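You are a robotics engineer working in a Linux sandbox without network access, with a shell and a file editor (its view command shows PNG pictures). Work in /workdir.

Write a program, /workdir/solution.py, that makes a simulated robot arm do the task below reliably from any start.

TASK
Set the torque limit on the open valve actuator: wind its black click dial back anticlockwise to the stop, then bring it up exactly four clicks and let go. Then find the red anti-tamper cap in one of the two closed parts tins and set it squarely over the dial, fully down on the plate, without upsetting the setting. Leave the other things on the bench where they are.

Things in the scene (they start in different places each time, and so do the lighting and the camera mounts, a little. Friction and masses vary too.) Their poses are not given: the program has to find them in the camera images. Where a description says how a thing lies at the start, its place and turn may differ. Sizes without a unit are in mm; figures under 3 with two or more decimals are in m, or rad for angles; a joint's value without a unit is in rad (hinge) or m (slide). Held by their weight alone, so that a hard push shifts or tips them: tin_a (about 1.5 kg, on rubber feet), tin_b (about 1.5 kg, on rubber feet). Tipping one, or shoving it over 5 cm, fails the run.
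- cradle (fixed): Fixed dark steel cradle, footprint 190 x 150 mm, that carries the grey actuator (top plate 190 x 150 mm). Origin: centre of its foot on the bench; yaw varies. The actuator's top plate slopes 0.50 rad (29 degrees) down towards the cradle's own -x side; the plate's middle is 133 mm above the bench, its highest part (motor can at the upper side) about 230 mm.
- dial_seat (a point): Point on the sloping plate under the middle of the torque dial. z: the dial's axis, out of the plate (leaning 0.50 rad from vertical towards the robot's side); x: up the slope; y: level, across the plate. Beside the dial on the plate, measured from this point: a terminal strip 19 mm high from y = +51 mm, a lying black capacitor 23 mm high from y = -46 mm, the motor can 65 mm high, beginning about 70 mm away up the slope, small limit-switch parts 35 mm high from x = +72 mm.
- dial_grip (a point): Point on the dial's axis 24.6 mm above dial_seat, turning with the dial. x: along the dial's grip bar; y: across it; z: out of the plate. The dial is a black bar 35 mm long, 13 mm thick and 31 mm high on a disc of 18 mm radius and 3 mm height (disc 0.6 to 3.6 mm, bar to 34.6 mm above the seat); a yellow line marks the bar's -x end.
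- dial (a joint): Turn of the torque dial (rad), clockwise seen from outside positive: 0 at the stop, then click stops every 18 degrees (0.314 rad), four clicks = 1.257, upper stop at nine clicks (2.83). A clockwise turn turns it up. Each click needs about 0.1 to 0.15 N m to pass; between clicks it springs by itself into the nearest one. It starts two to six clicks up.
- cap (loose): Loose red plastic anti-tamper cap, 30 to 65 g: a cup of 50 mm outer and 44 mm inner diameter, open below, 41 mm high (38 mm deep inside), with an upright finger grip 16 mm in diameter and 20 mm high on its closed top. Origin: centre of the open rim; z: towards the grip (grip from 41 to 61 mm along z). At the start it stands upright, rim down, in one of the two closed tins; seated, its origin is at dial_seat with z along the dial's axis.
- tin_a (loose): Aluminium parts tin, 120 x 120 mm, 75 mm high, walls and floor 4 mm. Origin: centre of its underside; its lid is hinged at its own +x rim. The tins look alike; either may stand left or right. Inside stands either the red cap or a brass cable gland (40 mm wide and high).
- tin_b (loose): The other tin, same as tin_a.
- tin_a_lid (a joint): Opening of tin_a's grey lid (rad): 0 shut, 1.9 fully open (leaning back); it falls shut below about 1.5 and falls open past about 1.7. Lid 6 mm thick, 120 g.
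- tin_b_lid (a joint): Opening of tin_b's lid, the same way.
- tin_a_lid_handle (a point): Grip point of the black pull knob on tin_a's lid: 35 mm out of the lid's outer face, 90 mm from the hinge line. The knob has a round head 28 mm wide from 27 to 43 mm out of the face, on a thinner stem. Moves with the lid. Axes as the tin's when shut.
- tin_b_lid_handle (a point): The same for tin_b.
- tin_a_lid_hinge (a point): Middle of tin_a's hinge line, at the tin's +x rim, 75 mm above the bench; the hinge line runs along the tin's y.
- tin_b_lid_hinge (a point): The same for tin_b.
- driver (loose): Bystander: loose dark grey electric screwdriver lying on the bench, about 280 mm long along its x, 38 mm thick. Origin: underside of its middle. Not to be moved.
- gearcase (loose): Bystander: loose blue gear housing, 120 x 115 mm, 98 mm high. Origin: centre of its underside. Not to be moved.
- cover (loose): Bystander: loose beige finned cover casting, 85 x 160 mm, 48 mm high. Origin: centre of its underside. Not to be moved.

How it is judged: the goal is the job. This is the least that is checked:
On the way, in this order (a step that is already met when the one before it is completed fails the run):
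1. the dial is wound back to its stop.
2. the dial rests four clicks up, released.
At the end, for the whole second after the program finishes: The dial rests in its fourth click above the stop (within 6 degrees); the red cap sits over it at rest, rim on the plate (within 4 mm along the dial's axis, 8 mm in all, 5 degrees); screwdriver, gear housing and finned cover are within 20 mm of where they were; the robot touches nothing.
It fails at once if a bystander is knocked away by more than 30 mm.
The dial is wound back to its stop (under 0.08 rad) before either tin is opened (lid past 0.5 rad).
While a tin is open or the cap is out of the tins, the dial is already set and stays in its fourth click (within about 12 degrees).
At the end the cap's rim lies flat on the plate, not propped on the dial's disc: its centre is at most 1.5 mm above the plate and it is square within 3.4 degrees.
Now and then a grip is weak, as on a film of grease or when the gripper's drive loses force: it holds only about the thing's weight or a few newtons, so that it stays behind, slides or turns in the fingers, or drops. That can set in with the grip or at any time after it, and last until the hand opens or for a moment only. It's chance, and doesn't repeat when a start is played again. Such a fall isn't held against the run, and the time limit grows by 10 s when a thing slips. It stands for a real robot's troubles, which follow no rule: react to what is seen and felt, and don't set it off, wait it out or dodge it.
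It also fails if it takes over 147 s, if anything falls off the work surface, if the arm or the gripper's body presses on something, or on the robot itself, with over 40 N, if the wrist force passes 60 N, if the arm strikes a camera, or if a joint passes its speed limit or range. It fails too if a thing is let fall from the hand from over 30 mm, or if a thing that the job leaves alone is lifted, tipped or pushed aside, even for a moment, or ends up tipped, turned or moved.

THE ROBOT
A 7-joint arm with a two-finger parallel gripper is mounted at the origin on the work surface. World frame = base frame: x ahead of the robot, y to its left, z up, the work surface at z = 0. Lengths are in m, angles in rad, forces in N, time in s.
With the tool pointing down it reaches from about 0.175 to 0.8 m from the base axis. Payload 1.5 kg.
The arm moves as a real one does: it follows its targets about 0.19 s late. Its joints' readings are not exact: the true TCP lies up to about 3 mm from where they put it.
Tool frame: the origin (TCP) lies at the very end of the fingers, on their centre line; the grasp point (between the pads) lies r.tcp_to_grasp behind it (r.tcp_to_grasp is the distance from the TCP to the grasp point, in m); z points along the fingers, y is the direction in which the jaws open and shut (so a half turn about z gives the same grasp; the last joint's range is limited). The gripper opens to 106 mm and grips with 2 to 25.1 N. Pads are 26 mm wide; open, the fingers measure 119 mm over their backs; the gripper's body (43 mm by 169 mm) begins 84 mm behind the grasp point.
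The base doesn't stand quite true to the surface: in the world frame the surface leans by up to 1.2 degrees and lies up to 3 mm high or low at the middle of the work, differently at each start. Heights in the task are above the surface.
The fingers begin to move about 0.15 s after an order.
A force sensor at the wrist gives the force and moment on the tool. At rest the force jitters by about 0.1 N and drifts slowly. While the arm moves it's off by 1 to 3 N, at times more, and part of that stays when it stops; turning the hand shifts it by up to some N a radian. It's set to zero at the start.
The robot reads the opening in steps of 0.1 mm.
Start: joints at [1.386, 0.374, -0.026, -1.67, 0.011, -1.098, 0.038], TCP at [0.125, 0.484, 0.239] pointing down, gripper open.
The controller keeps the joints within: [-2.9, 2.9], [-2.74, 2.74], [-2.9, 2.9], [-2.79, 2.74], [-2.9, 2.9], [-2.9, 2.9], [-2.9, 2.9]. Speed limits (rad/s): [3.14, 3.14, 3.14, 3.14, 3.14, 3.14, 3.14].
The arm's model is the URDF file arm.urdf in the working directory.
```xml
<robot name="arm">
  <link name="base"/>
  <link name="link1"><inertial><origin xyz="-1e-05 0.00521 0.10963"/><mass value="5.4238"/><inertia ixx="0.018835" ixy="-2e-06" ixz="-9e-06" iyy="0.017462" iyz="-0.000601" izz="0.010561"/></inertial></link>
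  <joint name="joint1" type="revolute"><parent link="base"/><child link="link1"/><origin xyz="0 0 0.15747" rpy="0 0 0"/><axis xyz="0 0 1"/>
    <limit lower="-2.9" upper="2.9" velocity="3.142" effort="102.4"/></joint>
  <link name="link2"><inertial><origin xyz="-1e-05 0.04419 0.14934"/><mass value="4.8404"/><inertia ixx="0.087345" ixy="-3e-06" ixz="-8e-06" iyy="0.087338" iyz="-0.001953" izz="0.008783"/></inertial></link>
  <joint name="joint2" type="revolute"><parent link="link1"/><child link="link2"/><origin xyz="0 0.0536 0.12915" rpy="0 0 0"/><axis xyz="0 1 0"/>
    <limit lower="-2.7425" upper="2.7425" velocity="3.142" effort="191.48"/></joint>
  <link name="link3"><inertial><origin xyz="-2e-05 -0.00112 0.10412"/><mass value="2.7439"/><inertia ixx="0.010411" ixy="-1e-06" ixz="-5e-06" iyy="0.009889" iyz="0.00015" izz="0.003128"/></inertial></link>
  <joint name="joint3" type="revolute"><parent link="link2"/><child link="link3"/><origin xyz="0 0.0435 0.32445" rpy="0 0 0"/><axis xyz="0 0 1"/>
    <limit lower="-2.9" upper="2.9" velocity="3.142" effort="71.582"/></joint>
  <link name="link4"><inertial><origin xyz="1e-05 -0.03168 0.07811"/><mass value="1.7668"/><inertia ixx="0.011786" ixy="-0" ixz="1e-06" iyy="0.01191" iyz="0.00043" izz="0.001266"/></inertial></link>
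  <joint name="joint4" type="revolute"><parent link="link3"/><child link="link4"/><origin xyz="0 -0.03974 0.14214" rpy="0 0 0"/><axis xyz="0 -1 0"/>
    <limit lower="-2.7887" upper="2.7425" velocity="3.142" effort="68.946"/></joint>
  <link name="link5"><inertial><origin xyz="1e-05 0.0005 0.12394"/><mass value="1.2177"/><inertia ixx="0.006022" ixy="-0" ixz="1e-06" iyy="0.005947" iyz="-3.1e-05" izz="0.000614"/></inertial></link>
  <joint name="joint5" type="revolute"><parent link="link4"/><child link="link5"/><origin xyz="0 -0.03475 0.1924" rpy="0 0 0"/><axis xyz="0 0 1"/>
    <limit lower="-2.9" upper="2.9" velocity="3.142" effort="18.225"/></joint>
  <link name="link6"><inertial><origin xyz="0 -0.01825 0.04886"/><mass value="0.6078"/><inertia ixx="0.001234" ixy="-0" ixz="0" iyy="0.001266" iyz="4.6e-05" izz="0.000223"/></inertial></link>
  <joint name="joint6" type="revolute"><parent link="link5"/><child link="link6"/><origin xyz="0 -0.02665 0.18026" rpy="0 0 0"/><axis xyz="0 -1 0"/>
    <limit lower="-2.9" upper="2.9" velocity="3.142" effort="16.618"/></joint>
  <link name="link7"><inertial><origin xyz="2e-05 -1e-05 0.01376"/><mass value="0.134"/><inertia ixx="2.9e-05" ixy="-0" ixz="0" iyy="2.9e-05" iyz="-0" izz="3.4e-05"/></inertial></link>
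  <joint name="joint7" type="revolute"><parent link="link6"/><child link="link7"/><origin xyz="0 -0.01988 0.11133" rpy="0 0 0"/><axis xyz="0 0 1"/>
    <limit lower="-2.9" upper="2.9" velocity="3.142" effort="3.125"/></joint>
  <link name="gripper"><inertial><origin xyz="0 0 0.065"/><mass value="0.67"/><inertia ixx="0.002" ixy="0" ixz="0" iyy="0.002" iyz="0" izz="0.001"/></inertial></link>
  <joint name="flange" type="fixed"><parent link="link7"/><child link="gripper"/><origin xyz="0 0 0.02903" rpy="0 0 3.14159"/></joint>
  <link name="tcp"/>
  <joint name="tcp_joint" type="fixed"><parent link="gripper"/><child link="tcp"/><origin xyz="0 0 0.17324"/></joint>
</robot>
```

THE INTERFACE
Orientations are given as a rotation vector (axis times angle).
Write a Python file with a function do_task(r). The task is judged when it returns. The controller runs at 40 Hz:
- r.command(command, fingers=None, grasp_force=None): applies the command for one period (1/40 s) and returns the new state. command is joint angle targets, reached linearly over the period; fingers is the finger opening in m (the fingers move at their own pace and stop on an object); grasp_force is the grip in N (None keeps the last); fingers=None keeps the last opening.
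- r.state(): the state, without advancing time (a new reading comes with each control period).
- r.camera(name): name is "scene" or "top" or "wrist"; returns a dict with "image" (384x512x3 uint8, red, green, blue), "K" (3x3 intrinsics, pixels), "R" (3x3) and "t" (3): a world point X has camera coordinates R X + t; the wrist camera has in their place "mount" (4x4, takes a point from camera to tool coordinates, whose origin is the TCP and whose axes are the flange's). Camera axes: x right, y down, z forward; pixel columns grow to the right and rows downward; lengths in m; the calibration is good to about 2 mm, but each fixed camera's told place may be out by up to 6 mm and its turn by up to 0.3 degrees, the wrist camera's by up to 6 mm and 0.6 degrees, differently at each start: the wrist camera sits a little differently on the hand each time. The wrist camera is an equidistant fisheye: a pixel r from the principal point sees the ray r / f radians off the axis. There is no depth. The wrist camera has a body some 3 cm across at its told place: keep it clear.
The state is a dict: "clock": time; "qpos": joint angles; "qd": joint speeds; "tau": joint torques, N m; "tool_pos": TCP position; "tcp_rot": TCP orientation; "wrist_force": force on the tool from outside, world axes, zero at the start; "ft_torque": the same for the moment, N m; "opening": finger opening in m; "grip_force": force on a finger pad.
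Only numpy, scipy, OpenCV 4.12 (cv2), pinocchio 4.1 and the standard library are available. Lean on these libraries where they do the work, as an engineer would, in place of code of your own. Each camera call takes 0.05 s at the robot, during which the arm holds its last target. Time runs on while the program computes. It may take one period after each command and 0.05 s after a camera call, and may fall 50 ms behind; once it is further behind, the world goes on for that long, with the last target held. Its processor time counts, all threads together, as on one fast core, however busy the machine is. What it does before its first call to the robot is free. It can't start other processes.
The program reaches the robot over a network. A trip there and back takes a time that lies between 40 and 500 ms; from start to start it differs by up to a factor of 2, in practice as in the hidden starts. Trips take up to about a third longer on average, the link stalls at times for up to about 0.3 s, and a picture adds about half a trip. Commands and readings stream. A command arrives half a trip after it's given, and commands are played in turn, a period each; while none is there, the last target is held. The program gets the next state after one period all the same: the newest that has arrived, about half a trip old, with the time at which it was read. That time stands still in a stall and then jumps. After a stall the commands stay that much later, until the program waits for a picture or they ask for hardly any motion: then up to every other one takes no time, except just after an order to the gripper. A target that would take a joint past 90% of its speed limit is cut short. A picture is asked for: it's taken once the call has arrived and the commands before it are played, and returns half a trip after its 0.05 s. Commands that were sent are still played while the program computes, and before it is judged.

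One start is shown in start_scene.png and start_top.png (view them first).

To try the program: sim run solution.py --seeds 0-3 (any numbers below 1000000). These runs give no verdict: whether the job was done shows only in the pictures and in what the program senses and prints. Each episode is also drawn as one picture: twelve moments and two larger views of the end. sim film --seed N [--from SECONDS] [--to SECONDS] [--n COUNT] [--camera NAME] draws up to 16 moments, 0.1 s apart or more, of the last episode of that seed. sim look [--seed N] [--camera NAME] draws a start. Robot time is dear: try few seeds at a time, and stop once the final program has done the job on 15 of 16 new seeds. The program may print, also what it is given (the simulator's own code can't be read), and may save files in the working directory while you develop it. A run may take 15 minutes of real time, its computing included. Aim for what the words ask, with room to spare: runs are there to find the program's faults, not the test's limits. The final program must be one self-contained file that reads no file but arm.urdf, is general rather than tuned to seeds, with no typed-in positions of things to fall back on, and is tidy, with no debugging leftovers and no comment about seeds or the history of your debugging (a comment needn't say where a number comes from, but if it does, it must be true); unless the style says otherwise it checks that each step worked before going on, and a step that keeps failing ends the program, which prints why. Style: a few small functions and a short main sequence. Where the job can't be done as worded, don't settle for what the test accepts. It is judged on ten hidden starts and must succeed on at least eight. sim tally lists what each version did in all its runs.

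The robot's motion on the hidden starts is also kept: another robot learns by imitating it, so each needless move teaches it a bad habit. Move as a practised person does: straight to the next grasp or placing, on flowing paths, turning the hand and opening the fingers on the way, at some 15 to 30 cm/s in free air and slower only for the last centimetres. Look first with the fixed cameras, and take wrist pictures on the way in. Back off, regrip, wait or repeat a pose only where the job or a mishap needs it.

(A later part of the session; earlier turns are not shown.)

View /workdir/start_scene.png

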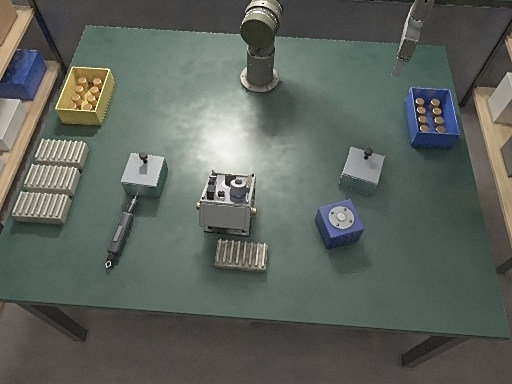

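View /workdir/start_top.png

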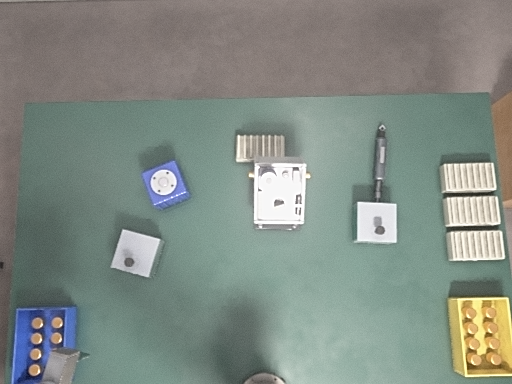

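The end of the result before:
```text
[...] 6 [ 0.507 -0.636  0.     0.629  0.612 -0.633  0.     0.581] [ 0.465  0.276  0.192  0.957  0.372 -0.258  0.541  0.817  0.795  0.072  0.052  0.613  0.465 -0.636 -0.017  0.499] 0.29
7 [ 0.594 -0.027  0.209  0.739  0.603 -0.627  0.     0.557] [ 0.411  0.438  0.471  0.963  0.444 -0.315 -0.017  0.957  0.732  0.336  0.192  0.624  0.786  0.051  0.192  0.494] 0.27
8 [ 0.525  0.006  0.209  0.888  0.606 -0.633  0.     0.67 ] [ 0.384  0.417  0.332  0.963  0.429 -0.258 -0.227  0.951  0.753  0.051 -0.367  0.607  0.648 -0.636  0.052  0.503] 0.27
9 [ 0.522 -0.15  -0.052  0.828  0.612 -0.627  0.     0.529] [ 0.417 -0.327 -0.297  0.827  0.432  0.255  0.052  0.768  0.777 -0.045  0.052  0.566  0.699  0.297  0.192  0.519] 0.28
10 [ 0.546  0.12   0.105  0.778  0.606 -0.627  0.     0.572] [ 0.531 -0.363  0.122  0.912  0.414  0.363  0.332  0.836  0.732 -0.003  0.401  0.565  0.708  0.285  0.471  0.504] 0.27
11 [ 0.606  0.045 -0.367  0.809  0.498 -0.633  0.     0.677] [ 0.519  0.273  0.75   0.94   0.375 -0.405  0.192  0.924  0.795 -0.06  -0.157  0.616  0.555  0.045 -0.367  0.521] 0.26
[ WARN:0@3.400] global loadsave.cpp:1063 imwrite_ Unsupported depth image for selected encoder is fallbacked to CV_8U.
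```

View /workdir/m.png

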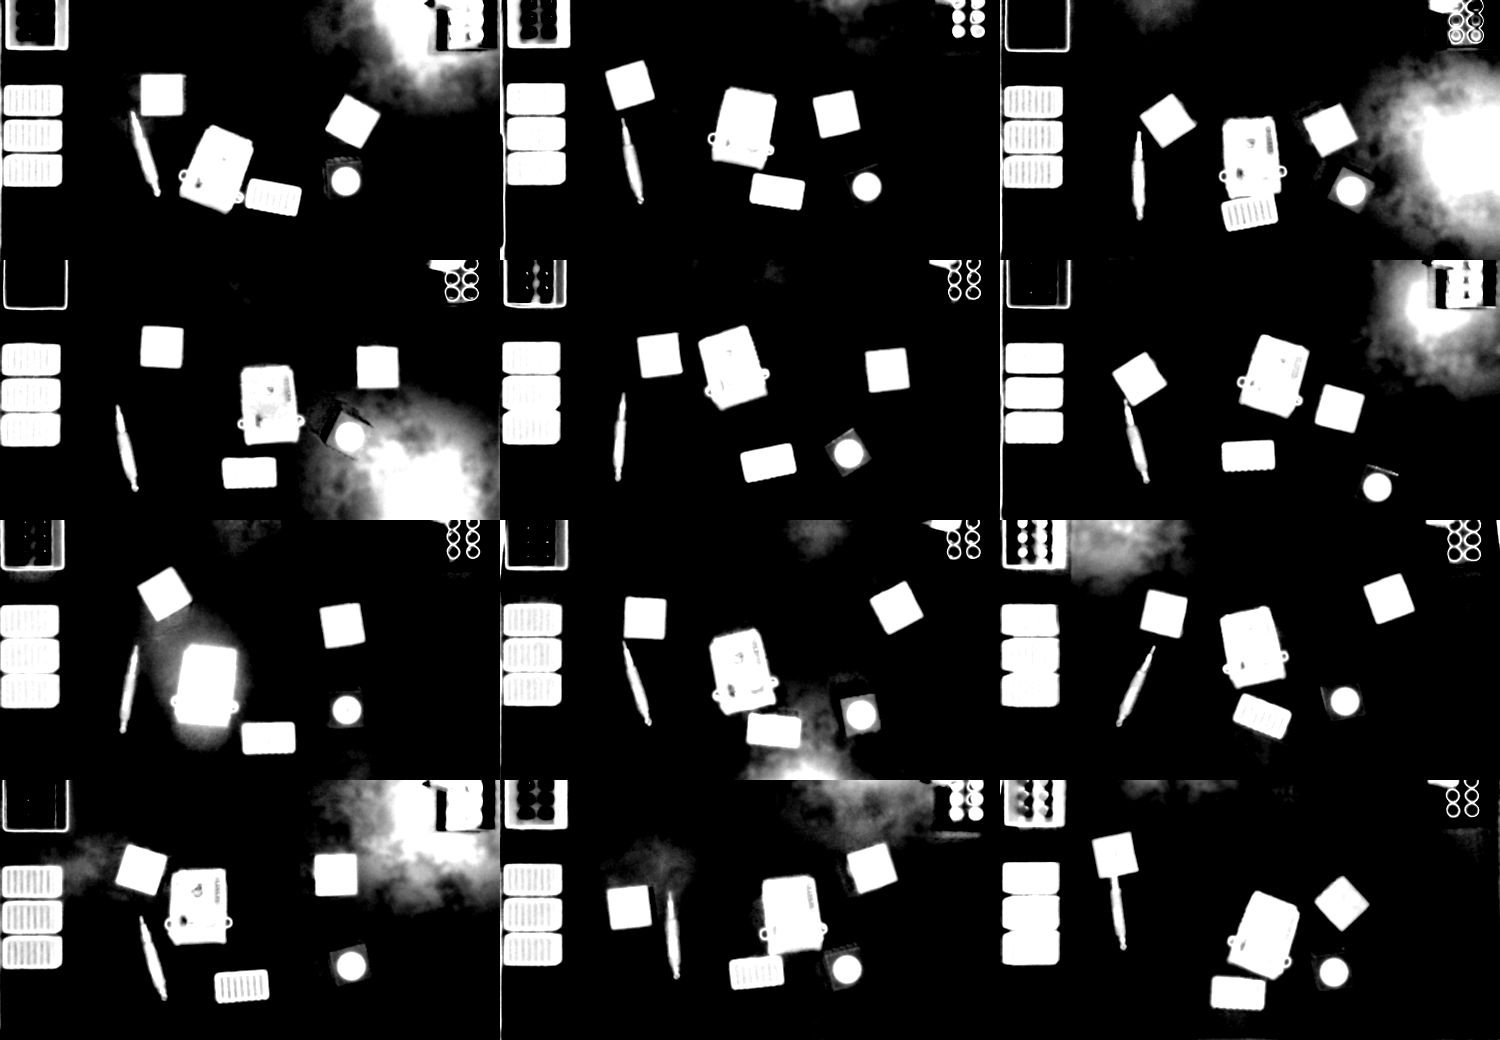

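```bash
cd /workdir; cat > dev/motion.py <<'E'
import cv2
import numpy as np
import pinocchio as pin
from scipy.spatial.transform import Rotation
DT=1/40
MODEL = pin.buildModelFromUrdf("arm.urdf")
DATA = MODEL.createData()
TCP = MODEL.getFrameId("tcp")
def pose(xyz=(0, 0, 0), rot=(0, 0, 0)):
    T = np.eye(4)
    T[:3, :3], T[:3, 3] = pin.exp3(np.array(rot, float)), xyz
    return T
def up(z): return pose((0,0,z))
def spin(a): return pose(rot=(0,0,a))
def pitch(a): return pose(rot=(0,a,0))
FLIP=pose(rot=(np.pi,0,0))
def fk(q):
    pin.framesForwardKinematics(MODEL, DATA, np.asarray(q,float))
    return DATA.oMf[TCP].homogeneous
def ik(T,q):
    W=np.diag([1,1,.3,1,.5,1,2.])
    for _ in range(30):
        now=fk(q)
        e=np.r_[T[:3,3]-now[:3,3],pin.log3(T[:3,:3]@now[:3,:3].T)]
        if np.abs(e).max()<2e-5: break
        J=pin.computeFrameJacobian(MODEL,DATA,q,TCP,pin.LOCAL_WORLD_ALIGNED)
        q=q+W@J.T@np.linalg.solve(J@W@J.T+1e-5*np.eye(6),e)
    return q
def plan(q,legs):
    Q=[q];A=fk(q)
    for B,v in legs:
        d=B[:3,3]-A[:3,3];w=pin.log3(B[:3,:3]@A[:3,:3].T)
        n=max(1,int(np.ceil(max(np.linalg.norm(d)/v,np.linalg.norm(w)/1.2)/DT)))
        for s in np.arange(1,n+1)/n:
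            T=pose(A[:3,3]+s*d,s*w);T[:3,:3]=T[:3,:3]@A[:3,:3]
            Q.append(ik(T,Q[-1]))
        A=B
    k=np.hanning(18)[1:-1];k/=k.sum()
    Q=np.pad(Q,((15,15),(0,0)),'edge')
    return np.array([np.convolve(c,k,'valid') for c in Q.T]).T
E
cat dev/motion.py > dev/survey.py; sed -n '/^PX/,/^if __name/p' dev/top0.py | head -n -1 >> dev/survey.py; cat >> dev/survey.py <<'E'
import pickle
def do_task(r):
    np.set_printoptions(precision=3,suppress=True,linewidth=200)
    q=np.array(r.state()['qpos']);log=[];V=[]
    top=r.camera('top')
    def snap():
        c=r.camera('wrist');c['state']=r.state();c['qc']=q;V.append(c);log.append((q,r.state()))
    def go(*legs,f=None):
        nonlocal q
        for q in plan(q,legs): log.append((q,r.command(q,f)))
        for _ in range(8): log.append((q,r.command(q,f)))
        print(q);snap()
    snap()
    a=box(top,0.13,0.105,0.08,np.radians(np.arange(-30,31,3)),1)[0][0]
    b=box(top,0.081,0.06,0.06,np.radians(np.arange(-45,45,4)),2)[0]
    b=b[b[:,1].argmax()]
    tin=pose((b[0],b[1],0),(0,0,b[2]))
    go((tin@pose((-.03,0,.24))@FLIP,.25))
    go((tin@pose((-.03,0,.17))@pitch(-.2)@FLIP,.25))
    S=pose((a[0],a[1],.133),(0,0,a[2]))@pitch(-.5)@pose((-.04,0,0))
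    go((tin@pose((-.03,0,.28))@FLIP,.25),(S@up(.16)@FLIP,.25))
    go((S@up(.10)@FLIP,.2))
    go((S@up(.07)@FLIP,.2))
    go((S@up(.07)@spin(-1.26)@FLIP,.2),f=.04)
    go((S@up(.10)@spin(-1.9)@FLIP,.2))
    go((S@up(.10)@spin(.8)@pitch(.4)@FLIP,.2))
    go((S@up(.10)@pose(rot=(.4,0,0))@FLIP,.2),f=.106)
    go((S@up(.10)@pitch(-.3)@FLIP,.2))
    pickle.dump(dict(top=top,V=V,log=log,S=S,tin=tin),open('data/survey_%d.pkl'%round(abs(top['t'][0])*1e4),'wb'))
E
sim run dev/survey.py --seeds 1-2; ls data
```

```text
seed 1: ran (24.62 s, 0.38 s of it while the program computed)
  peaks (forces smoothed over 0.04 s; joint_speed as a share of its limit): {'wrist_N': 1.18, 'joint_speed': 0.9}
  printed:
    [ 0.659  0.46  -0.166 -1.551  0.081 -1.137  0.284]
    [ 0.744  0.454 -0.206 -1.824  0.027 -0.686  0.356]
    [ 0.575  0.008 -0.379 -2.256 -0.398 -0.435  0.679]
    [ 0.489  0.184 -0.37  -2.278 -0.343 -0.224  0.615]
    [ 0.444  0.27  -0.354 -2.282 -0.325 -0.13   0.595]
    [ 0.508  0.295 -0.421 -2.247 -0.129 -0.143  1.672]
    [ 0.643  0.242 -0.535 -2.222 -0.1   -0.231  2.3  ]
    [ 0.545  0.346 -0.317 -1.995 -0.347 -0.767 -0.077]
    [-0.223  0.178 -0.119 -2.186  1.009 -0.603 -1.09 ]
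    [ 0.173  0.16  -0.347 -2.483  2.98  -0.297 -2.957]
seed 2: ran (23.0 s, 0.36 s of it while the program computed)
  peaks (forces smoothed over 0.04 s; joint_speed as a share of its limit): {'wrist_N': 1.16, 'joint_speed': 0.86}
  printed:
    [ 0.554  0.523 -0.15  -1.447  0.081 -1.177 -0.078]
    [ 0.572  0.495 -0.163 -1.731  0.127 -0.725 -0.121]
    [ 0.293  0.161 -0.279 -2.042  0.129 -0.447 -0.126]
    [ 0.224  0.292 -0.224 -2.046  0.246 -0.319 -0.241]
    [ 0.185  0.355 -0.185 -2.042  0.297 -0.26  -0.292]
    [ 0.253  0.382 -0.276 -2.009  0.425 -0.285  0.849]
    [ 0.34   0.338 -0.375 -1.998  0.415 -0.351  1.507]
    [ 0.512  0.476 -0.384 -1.814 -0.207 -0.72  -0.454]
    [-0.241  0.357 -0.084 -1.929  0.913 -0.762 -1.124]
    [-0.115  0.241 -0.103 -2.256  2.152 -0.25  -2.338]
seed 1 drawn, picture: /workdir/pics/film_14_1.png
seed 2 drawn, picture: /workdir/pics/film_14_2.png
2 run
start_0.pkl
start_1.pkl
start_10.pkl
start_11.pkl
start_2.pkl
start_3.pkl
start_4.pkl
start_5.pkl
start_6.pkl
start_7.pkl
start_8.pkl
start_9.pkl
survey_342.pkl
survey_38.pkl
```

```bash
cd /workdir; mv data/survey_342.pkl data/sv_a.pkl; mv data/survey_38.pkl data/sv_b.pkl; python3 -c "
import cv2,numpy as np,pickle
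np.set_printoptions(precision=4,suppress=True,linewidth=200)
for n in 'ab':
  d=pickle.load(open(f'data/sv_{n}.pkl','rb'))
  I=[v['image'][...,::-1] for v in d['V']];I.append(I[0]*0)
  cv2.imwrite(f'm{n}.png',np.vstack([np.hstack(I[4*k:4*k+4]) for k in range(3)]))
  for v in d['V']: print(np.array(v['state']['qpos'])-v['qc'], np.abs(v['state']['qd']).max(), v['state']['wrist_force'],v['state']['ft_torque'])
"
```

View /workdir/ma.png

View /workdir/mb.png

View /workdir/pics/film_14_2.png

```text
[ 0.     -0.      0.      0.0001  0.     -0.     -0.    ] 0.0033596688317073654 [-0.3094  0.4501  0.0408] [ 0.0015  0.0029 -0.0068]
[ 0.0013 -0.0008  0.0006 -0.0007  0.0001  0.0001 -0.0001] 0.0054550687552562226 [-2.4687  0.3033 -0.1078] [0.0065 0.04   0.0039]
[-0.001  -0.0003  0.0002  0.0021  0.0006 -0.0021 -0.0003] 0.02107422244385569 [-2.4528 -0.1458 -0.179 ] [-0.0212  0.1208 -0.0067]
[ 0.0009 -0.0012  0.0002  0.0016  0.0014 -0.0019 -0.0011] 0.017330878523200106 [-3.9771  0.6432 -0.7599] [ 0.0526  0.2837 -0.0233]
[ 0.0005 -0.001  -0.0003  0.0003 -0.0004 -0.0005  0.0002] 0.006787237475924117 [-4.0195  0.5467 -0.5834] [ 0.0504  0.2729 -0.0189]
[ 0.0003 -0.0008 -0.0001  0.0001 -0.0001 -0.0003  0.    ] 0.005310669533644286 [-3.585   0.4532 -0.9527] [ 0.0621  0.2754 -0.0152]
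[-0.0008 -0.      0.0007 -0.0009 -0.0003  0.0004 -0.0018] 0.01765096194294936 [-3.618   3.3654 -1.5486] [ 0.0925  0.2974 -0.0498]
[-0.0004  0.0004  0.0003 -0.0002  0.0001  0.0002 -0.0016] 0.016458088652558742 [-2.9282  4.1409 -0.9843] [ 0.1002  0.2843 -0.0639]
[-0.0003 -0.0001  0.0001  0.0004  0.0006  0.0004  0.0003] 0.0042341443622250325 [-1.7311 -0.1068  0.6317] [0.1712 0.0893 0.0163]
[ 0.0012 -0.0009 -0.0007  0.0002 -0.0022  0.0006  0.0009] 0.016028604384161545 [-3.507   0.0918 -1.5726] [-0.1805  0.3117  0.0043]
[-0.0146 -0.0049  0.0151  0.0071 -0.1349  0.0104  0.1169] 0.6178533961608517 [-4.0327  1.3691 -2.5268] [ 0.042   0.4163 -0.0152]
[ 0.      0.0001  0.     -0.0001  0.     -0.     -0.    ] 0.003951690407654581 [ 0.1978 -0.0768  0.3424] [-0.0029 -0.0064 -0.0059]
[ 0.0012 -0.0007  0.0003 -0.0009  0.0001  0.0001 -0.0001] 0.004499414242309284 [-0.6404 -0.529   0.3327] [-0.0002 -0.0094 -0.0057]
[-0.0009  0.0005  0.0001  0.0029 -0.0005 -0.0033  0.0005] 0.03108264591525102 [-0.9294 -0.6695  0.0228] [-0.0588  0.1042 -0.0005]
[ 0.001  -0.0018 -0.0011  0.0007 -0.0005 -0.0012  0.0004] 0.00779776228754254 [-1.1522 -0.5246  0.201 ] [-0.0263  0.2929 -0.0043]
[ 0.0005 -0.0013 -0.0005  0.0002 -0.0007 -0.0007  0.0006] 0.011253455898144131 [-1.3367 -1.1669 -0.1468] [-0.0224  0.2681 -0.01  ]
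[ 0.0003 -0.0006 -0.0002 -0.0002 -0.0002 -0.0002  0.0002] 0.0026001992033711737 [-0.8004 -0.6571 -0.2619] [-0.0255  0.2741 -0.009 ]
[-0.0005 -0.      0.0005 -0.     -0.0001  0.0003 -0.0008] 0.00821285314110875 [-1.5492 -0.0235 -0.7624] [-0.0179  0.2778 -0.0205]
[-0.0003  0.0007  0.0004 -0.0002  0.0007  0.0002 -0.0021] 0.022477356019493668 [-1.5646  0.8761 -0.2814] [-0.028   0.2798 -0.0124]
[-0.0007 -0.0002  0.0004  0.0011  0.0011 -0.0001  0.0014] 0.015733478073310252 [-0.4171 -0.8119  0.5459] [ 0.1439  0.1252 -0.005 ]
[ 0.0028 -0.0015 -0.0022  0.001  -0.0067  0.0022  0.0031] 0.05953288831893728 [-1.0036 -1.0636 -0.7861] [-0.2366  0.2418 -0.0037]
[-0.0018 -0.0022  0.0023  0.0016 -0.0116  0.0007  0.0119] 0.12934869904570856 [-1.037  -0.576  -0.1147] [-0.0276  0.4134  0.0063]
```

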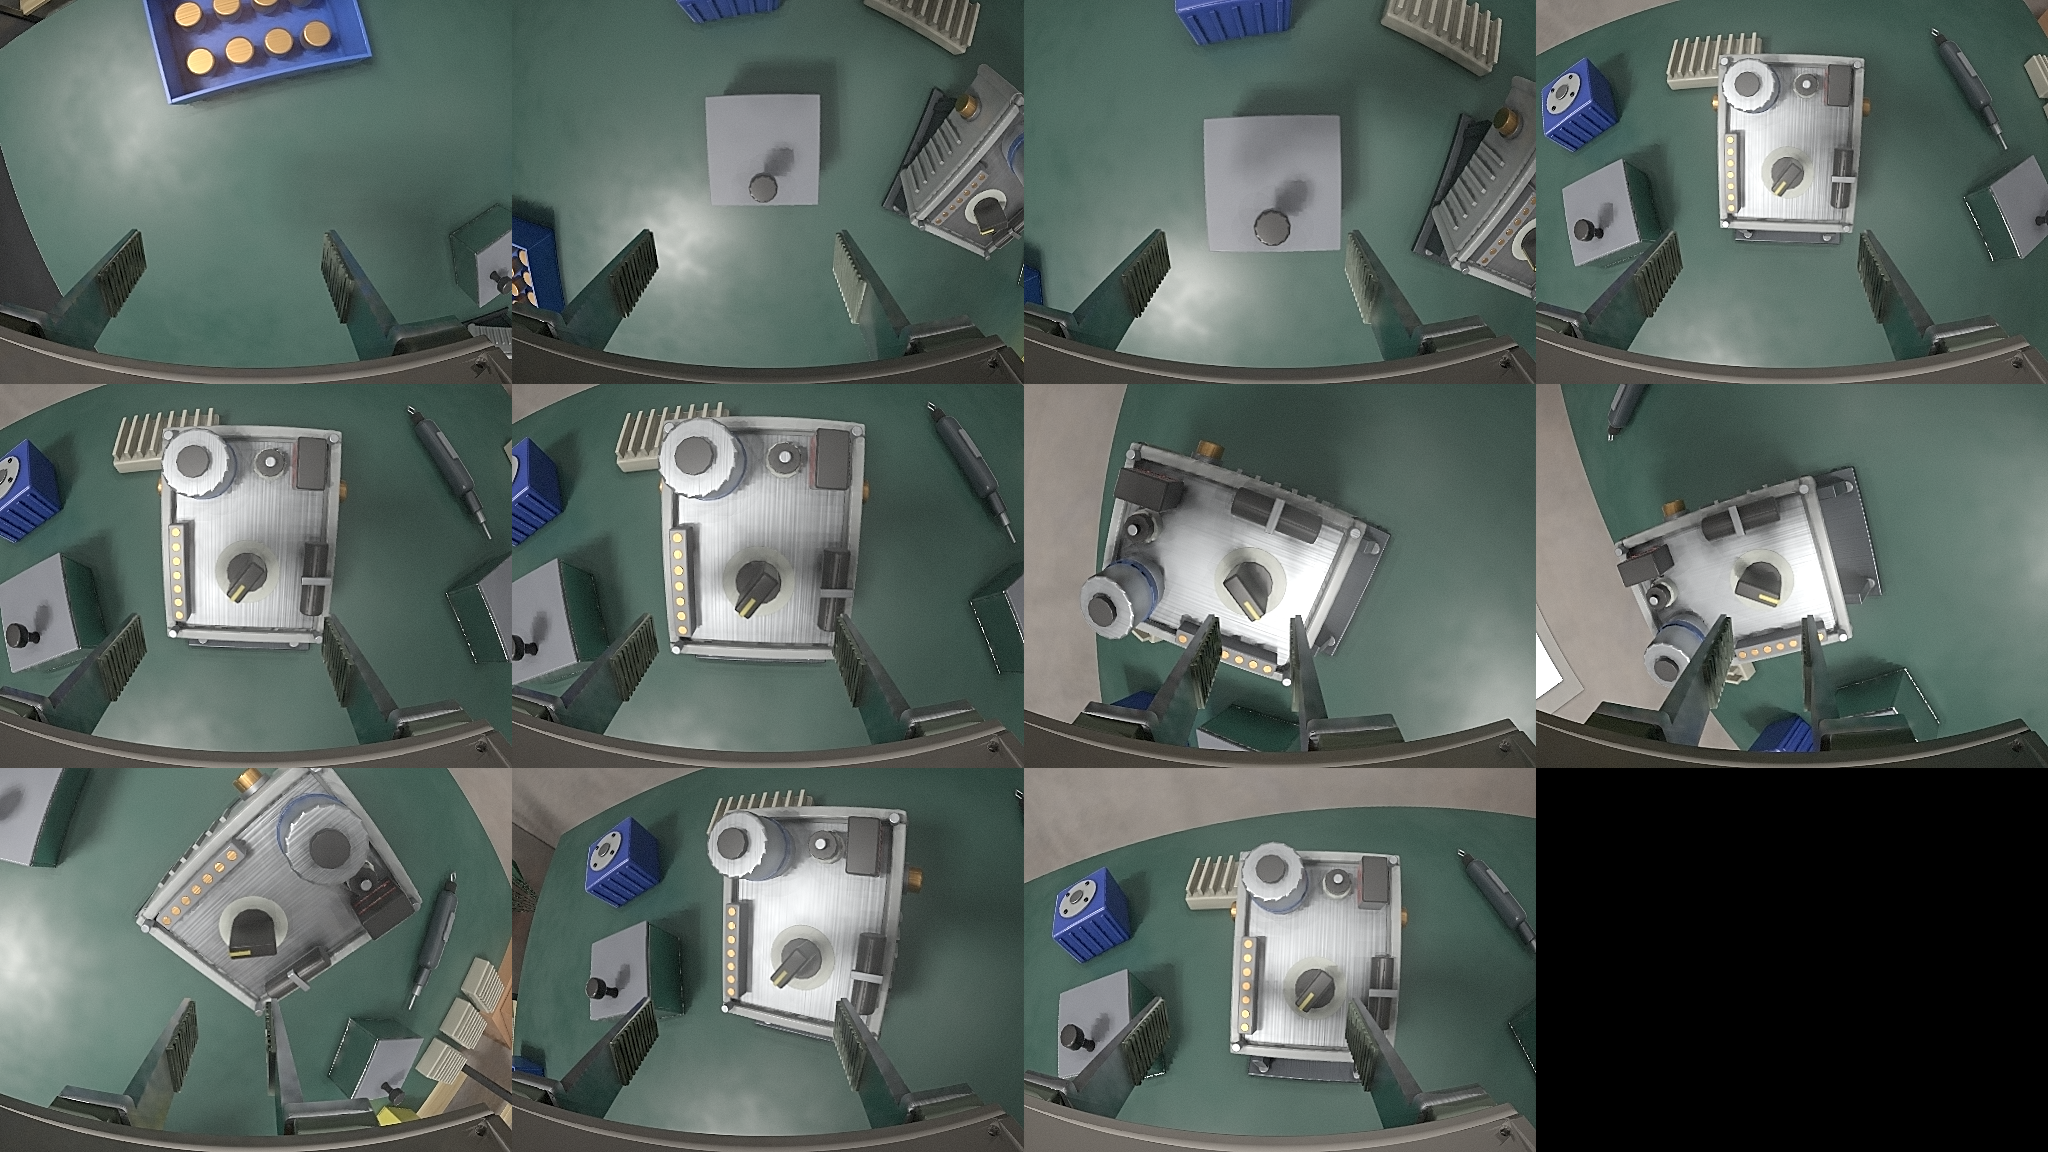

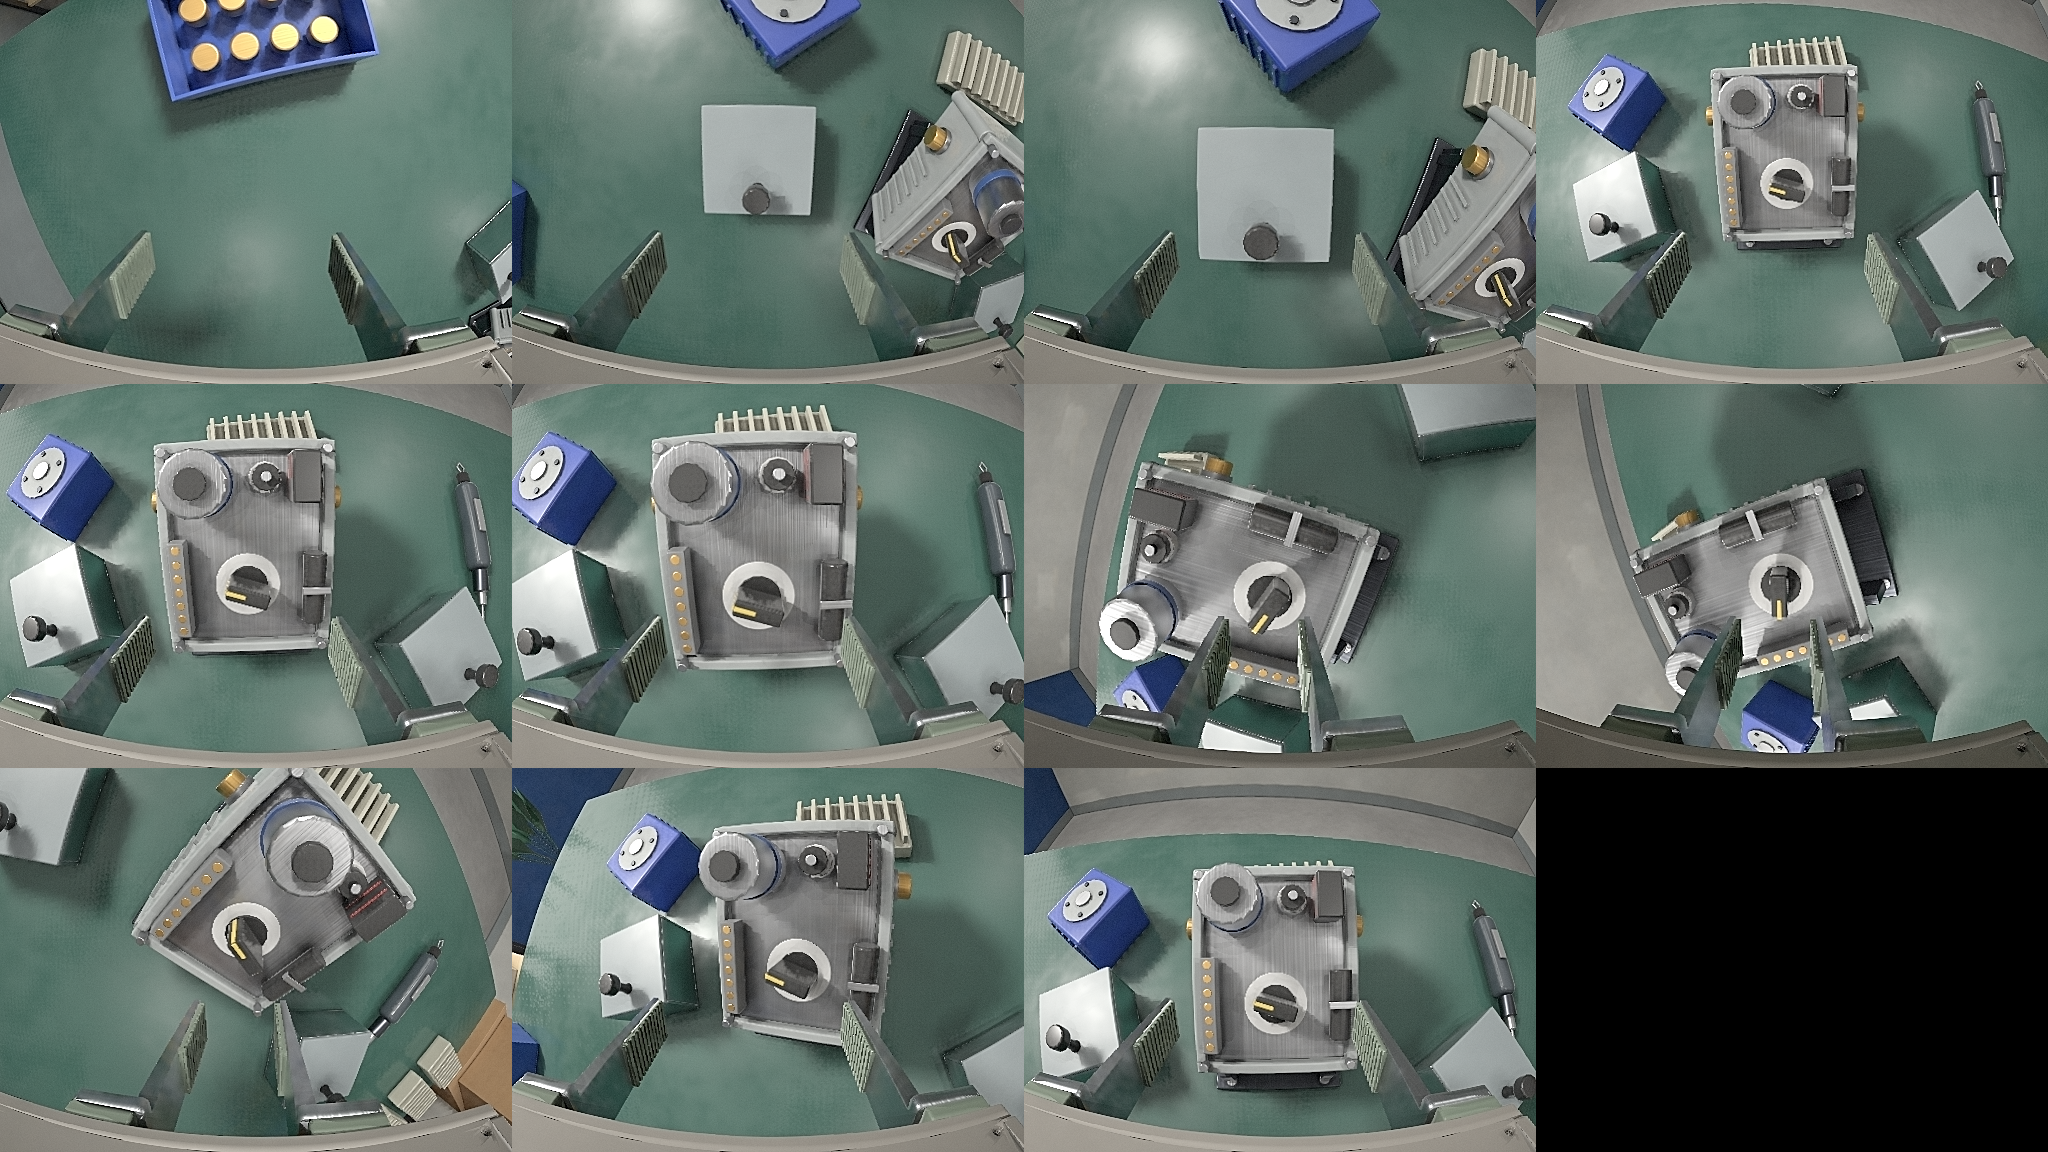

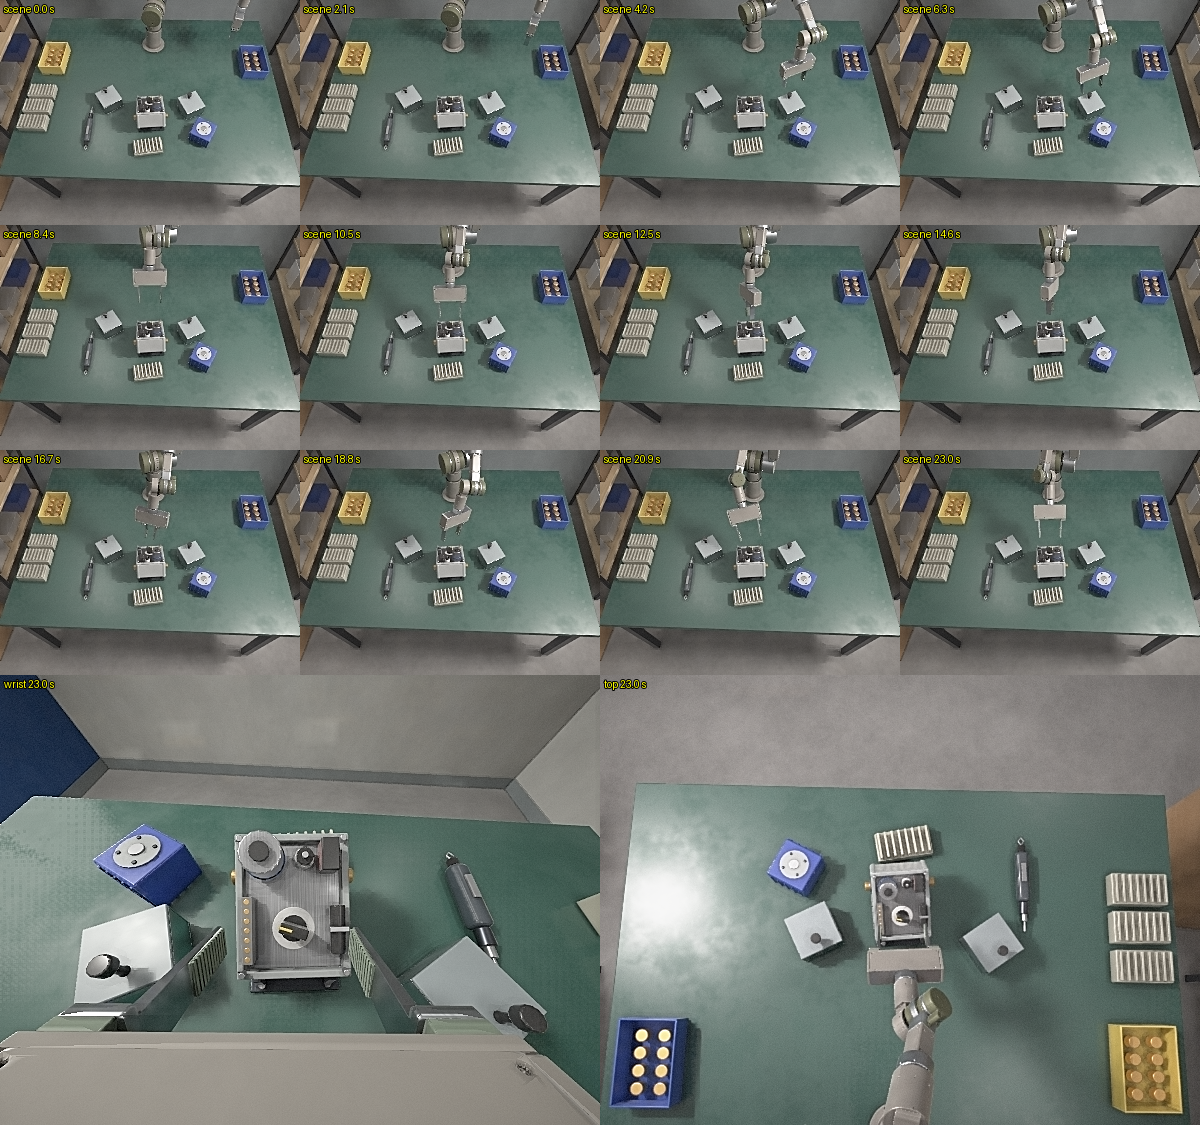

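```bash
cd /workdir; cat > dev/ba.py <<'E'
import sys;sys.path.insert(0,'dev')
from motion import *
import pickle
from scipy.optimize import least_squares
np.set_printoptions(precision=4,suppress=True,linewidth=200)
inv=np.linalg.inv
def tf(T,P): return P@T[:3,:3].T+T[:3,3]
def proj(K,C,P):
    p=tf(inv(C),P);r=np.hypot(p[...,0],p[...,1]);a=np.arctan2(r,p[...,2])/r
    return p[...,:2]*a[...,None]*[K[0,0],K[1,1]]+K[:2,2]
def rectify(v,C,S,z,px=.00025,ext=(-.08,.15,-.09,.09)):
    x,y=np.meshgrid(np.arange(ext[1],ext[0],-px),np.arange(ext[3],ext[2],-px),indexing='ij')
    uv=proj(v['K'],C,tf(S,np.stack([x,y,x*0+z],-1))).astype(np.float32)
    return cv2.remap(v['image'],uv,None,cv2.INTER_CUBIC)
if __name__=='__main__':
 for n in 'ab':
  d=pickle.load(open(f'data/sv_{n}.pkl','rb'));S=d['S'];V=d['V']
  obs=[]
  for i in range(3,10):
    v=V[i];im=v['image'].astype(np.float32);Y=np.minimum(im[...,0],im[...,1]*1.2)-im[...,2]
    k,L,st,c=cv2.connectedComponentsWithStats((Y>45).astype(np.uint8))
    c=c[(st[:,4]>12)&(st[:,4]<110)&(st[:,2]<13)&(st[:,3]<13)]
    H=fk(v['state']['qpos']);C=H@v['mount']
    # back-project to z=.019
    u=(c-v['K'][:2,2])/v['K'][0,0];r=np.linalg.norm(u,axis=1)
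    ray=np.c_[u*(np.sin(r)/r)[:,None],np.cos(r)];T=inv(S)@C;ray=ray@T[:3,:3].T
    P=T[:3,3]+ray*((.019-T[2,3])/ray[:,2])[:,None]
    ok=(abs(P[:,1]-.06)<.02)&(abs(P[:,0])<.06);o=np.argsort(P[ok,0])
    print(n,i,ok.sum(),P[ok][o][:,0],P[ok][:,1].mean())
    obs.append((i,H,c[ok][o],P[ok][o]))
  ref=obs[1][3]
  def res(p):
    M=V[0]['mount']@pose(p[:3],p[3:6]);X=p[6:].reshape(7,3);R=[]
    for i,H,c,P in obs:
      if len(c)==7: j=np.arange(7)
      else: continue
      R.append((proj(V[0]['K'],H@M,tf(S,X[j]))-c).ravel())
    return np.r_[np.concatenate(R),p[:3]/.004*.3,p[3:6]/.007*.3]
  s=least_squares(res,np.r_[np.zeros(6),ref.ravel()],x_scale=.001)
  print(s.x[:6],s.x[6:].reshape(7,3),np.std(s.fun),np.sqrt(np.diag(inv(s.jac.T@s.jac)))[:9]*.3)
  M=V[0]['mount']@pose(s.x[:3],s.x[3:6]);d['M']=M;d['dots']=s.x[6:].reshape(7,3);pickle.dump(d,open(f'data/sv_{n}.pkl','wb'))
  cv2.imwrite(f'm{n}.png',cv2.resize(V[5]['image'][20:300,120:380,::-1],None,fx=5,fy=5,interpolation=cv2.INTER_CUBIC))
E
python3 dev/ba.py
```

View /workdir/ma.png

View /workdir/mb.png

```text
a 3 4 [-0.0282 -0.0028  0.0215  0.045 ] 0.05295148524724319
a 4 7 [-0.0281 -0.0159 -0.0035  0.0086  0.0211  0.0331  0.0455] 0.05500171619592412
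a 5 7 [-0.0277 -0.0154 -0.0035  0.009   0.0211  0.0333  0.0454] 0.05475925933748286
a 6 5 [-0.0211 -0.0084  0.0034  0.0152  0.0521] 0.057786127060299966
a 7 5 [0.0057 0.0178 0.03   0.0422 0.0542] 0.05480712907497202
a 8 7 [-0.0325 -0.02   -0.0077  0.0048  0.0172  0.0294  0.0418] 0.049324372474380165
a 9 7 [-0.0273 -0.015  -0.0029  0.0096  0.0216  0.0342  0.0461] 0.056584254179183835
[ 0.0062 -0.0037 -0.0025 -0.0002 -0.0018  0.0299] [[-0.02    0.0505  0.0229]
 [-0.0083  0.0499  0.0222]
 [ 0.0037  0.0494  0.0221]
 [ 0.0155  0.0489  0.0212]
 [ 0.0274  0.0482  0.0205]
 [ 0.0394  0.0474  0.02  ]
 [ 0.0514  0.047   0.0194]] 0.2847729085003477 [0.001  0.0013 0.002  0.0039 0.0045 0.0039 0.0005 0.0009 0.001 ]
b 3 7 [-0.0441 -0.0318 -0.0198 -0.0075  0.0046  0.0171  0.0291] 0.0528820584383385
b 4 7 [-0.0439 -0.0318 -0.0198 -0.0074  0.0048  0.0168  0.0293] 0.05441901264873462
b 5 7 [-0.0447 -0.0327 -0.0205 -0.0081  0.0042  0.0163  0.0288] 0.05503928051079043
b 6 5 [-0.0429 -0.0305 -0.0182 -0.0056  0.0068] 0.0645202698067645
b 7 5 [-0.0377 -0.0006  0.0121  0.0242  0.0366] 0.0659941786570235
b 8 7 [-0.0455 -0.0332 -0.0208 -0.0083  0.0041  0.0164  0.029 ] 0.04845753281966715
b 9 7 [-0.0438 -0.0318 -0.0195 -0.0073  0.0049  0.0171  0.0295] 0.05845536326185096
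[-0.0001  0.0001 -0.0051  0.0046 -0.0154  0.0063] [[-0.0367  0.0552  0.033 ]
 [-0.0249  0.0553  0.0332]
 [-0.0132  0.0555  0.0332]
 [-0.0016  0.0558  0.0326]
 [ 0.0102  0.056   0.0327]
 [ 0.0219  0.0562  0.0325]
 [ 0.0338  0.0564  0.0325]] 0.18330873414737622 [0.0006 0.0011 0.0017 0.0031 0.0027 0.0035 0.0006 0.0008 0.0007]
```

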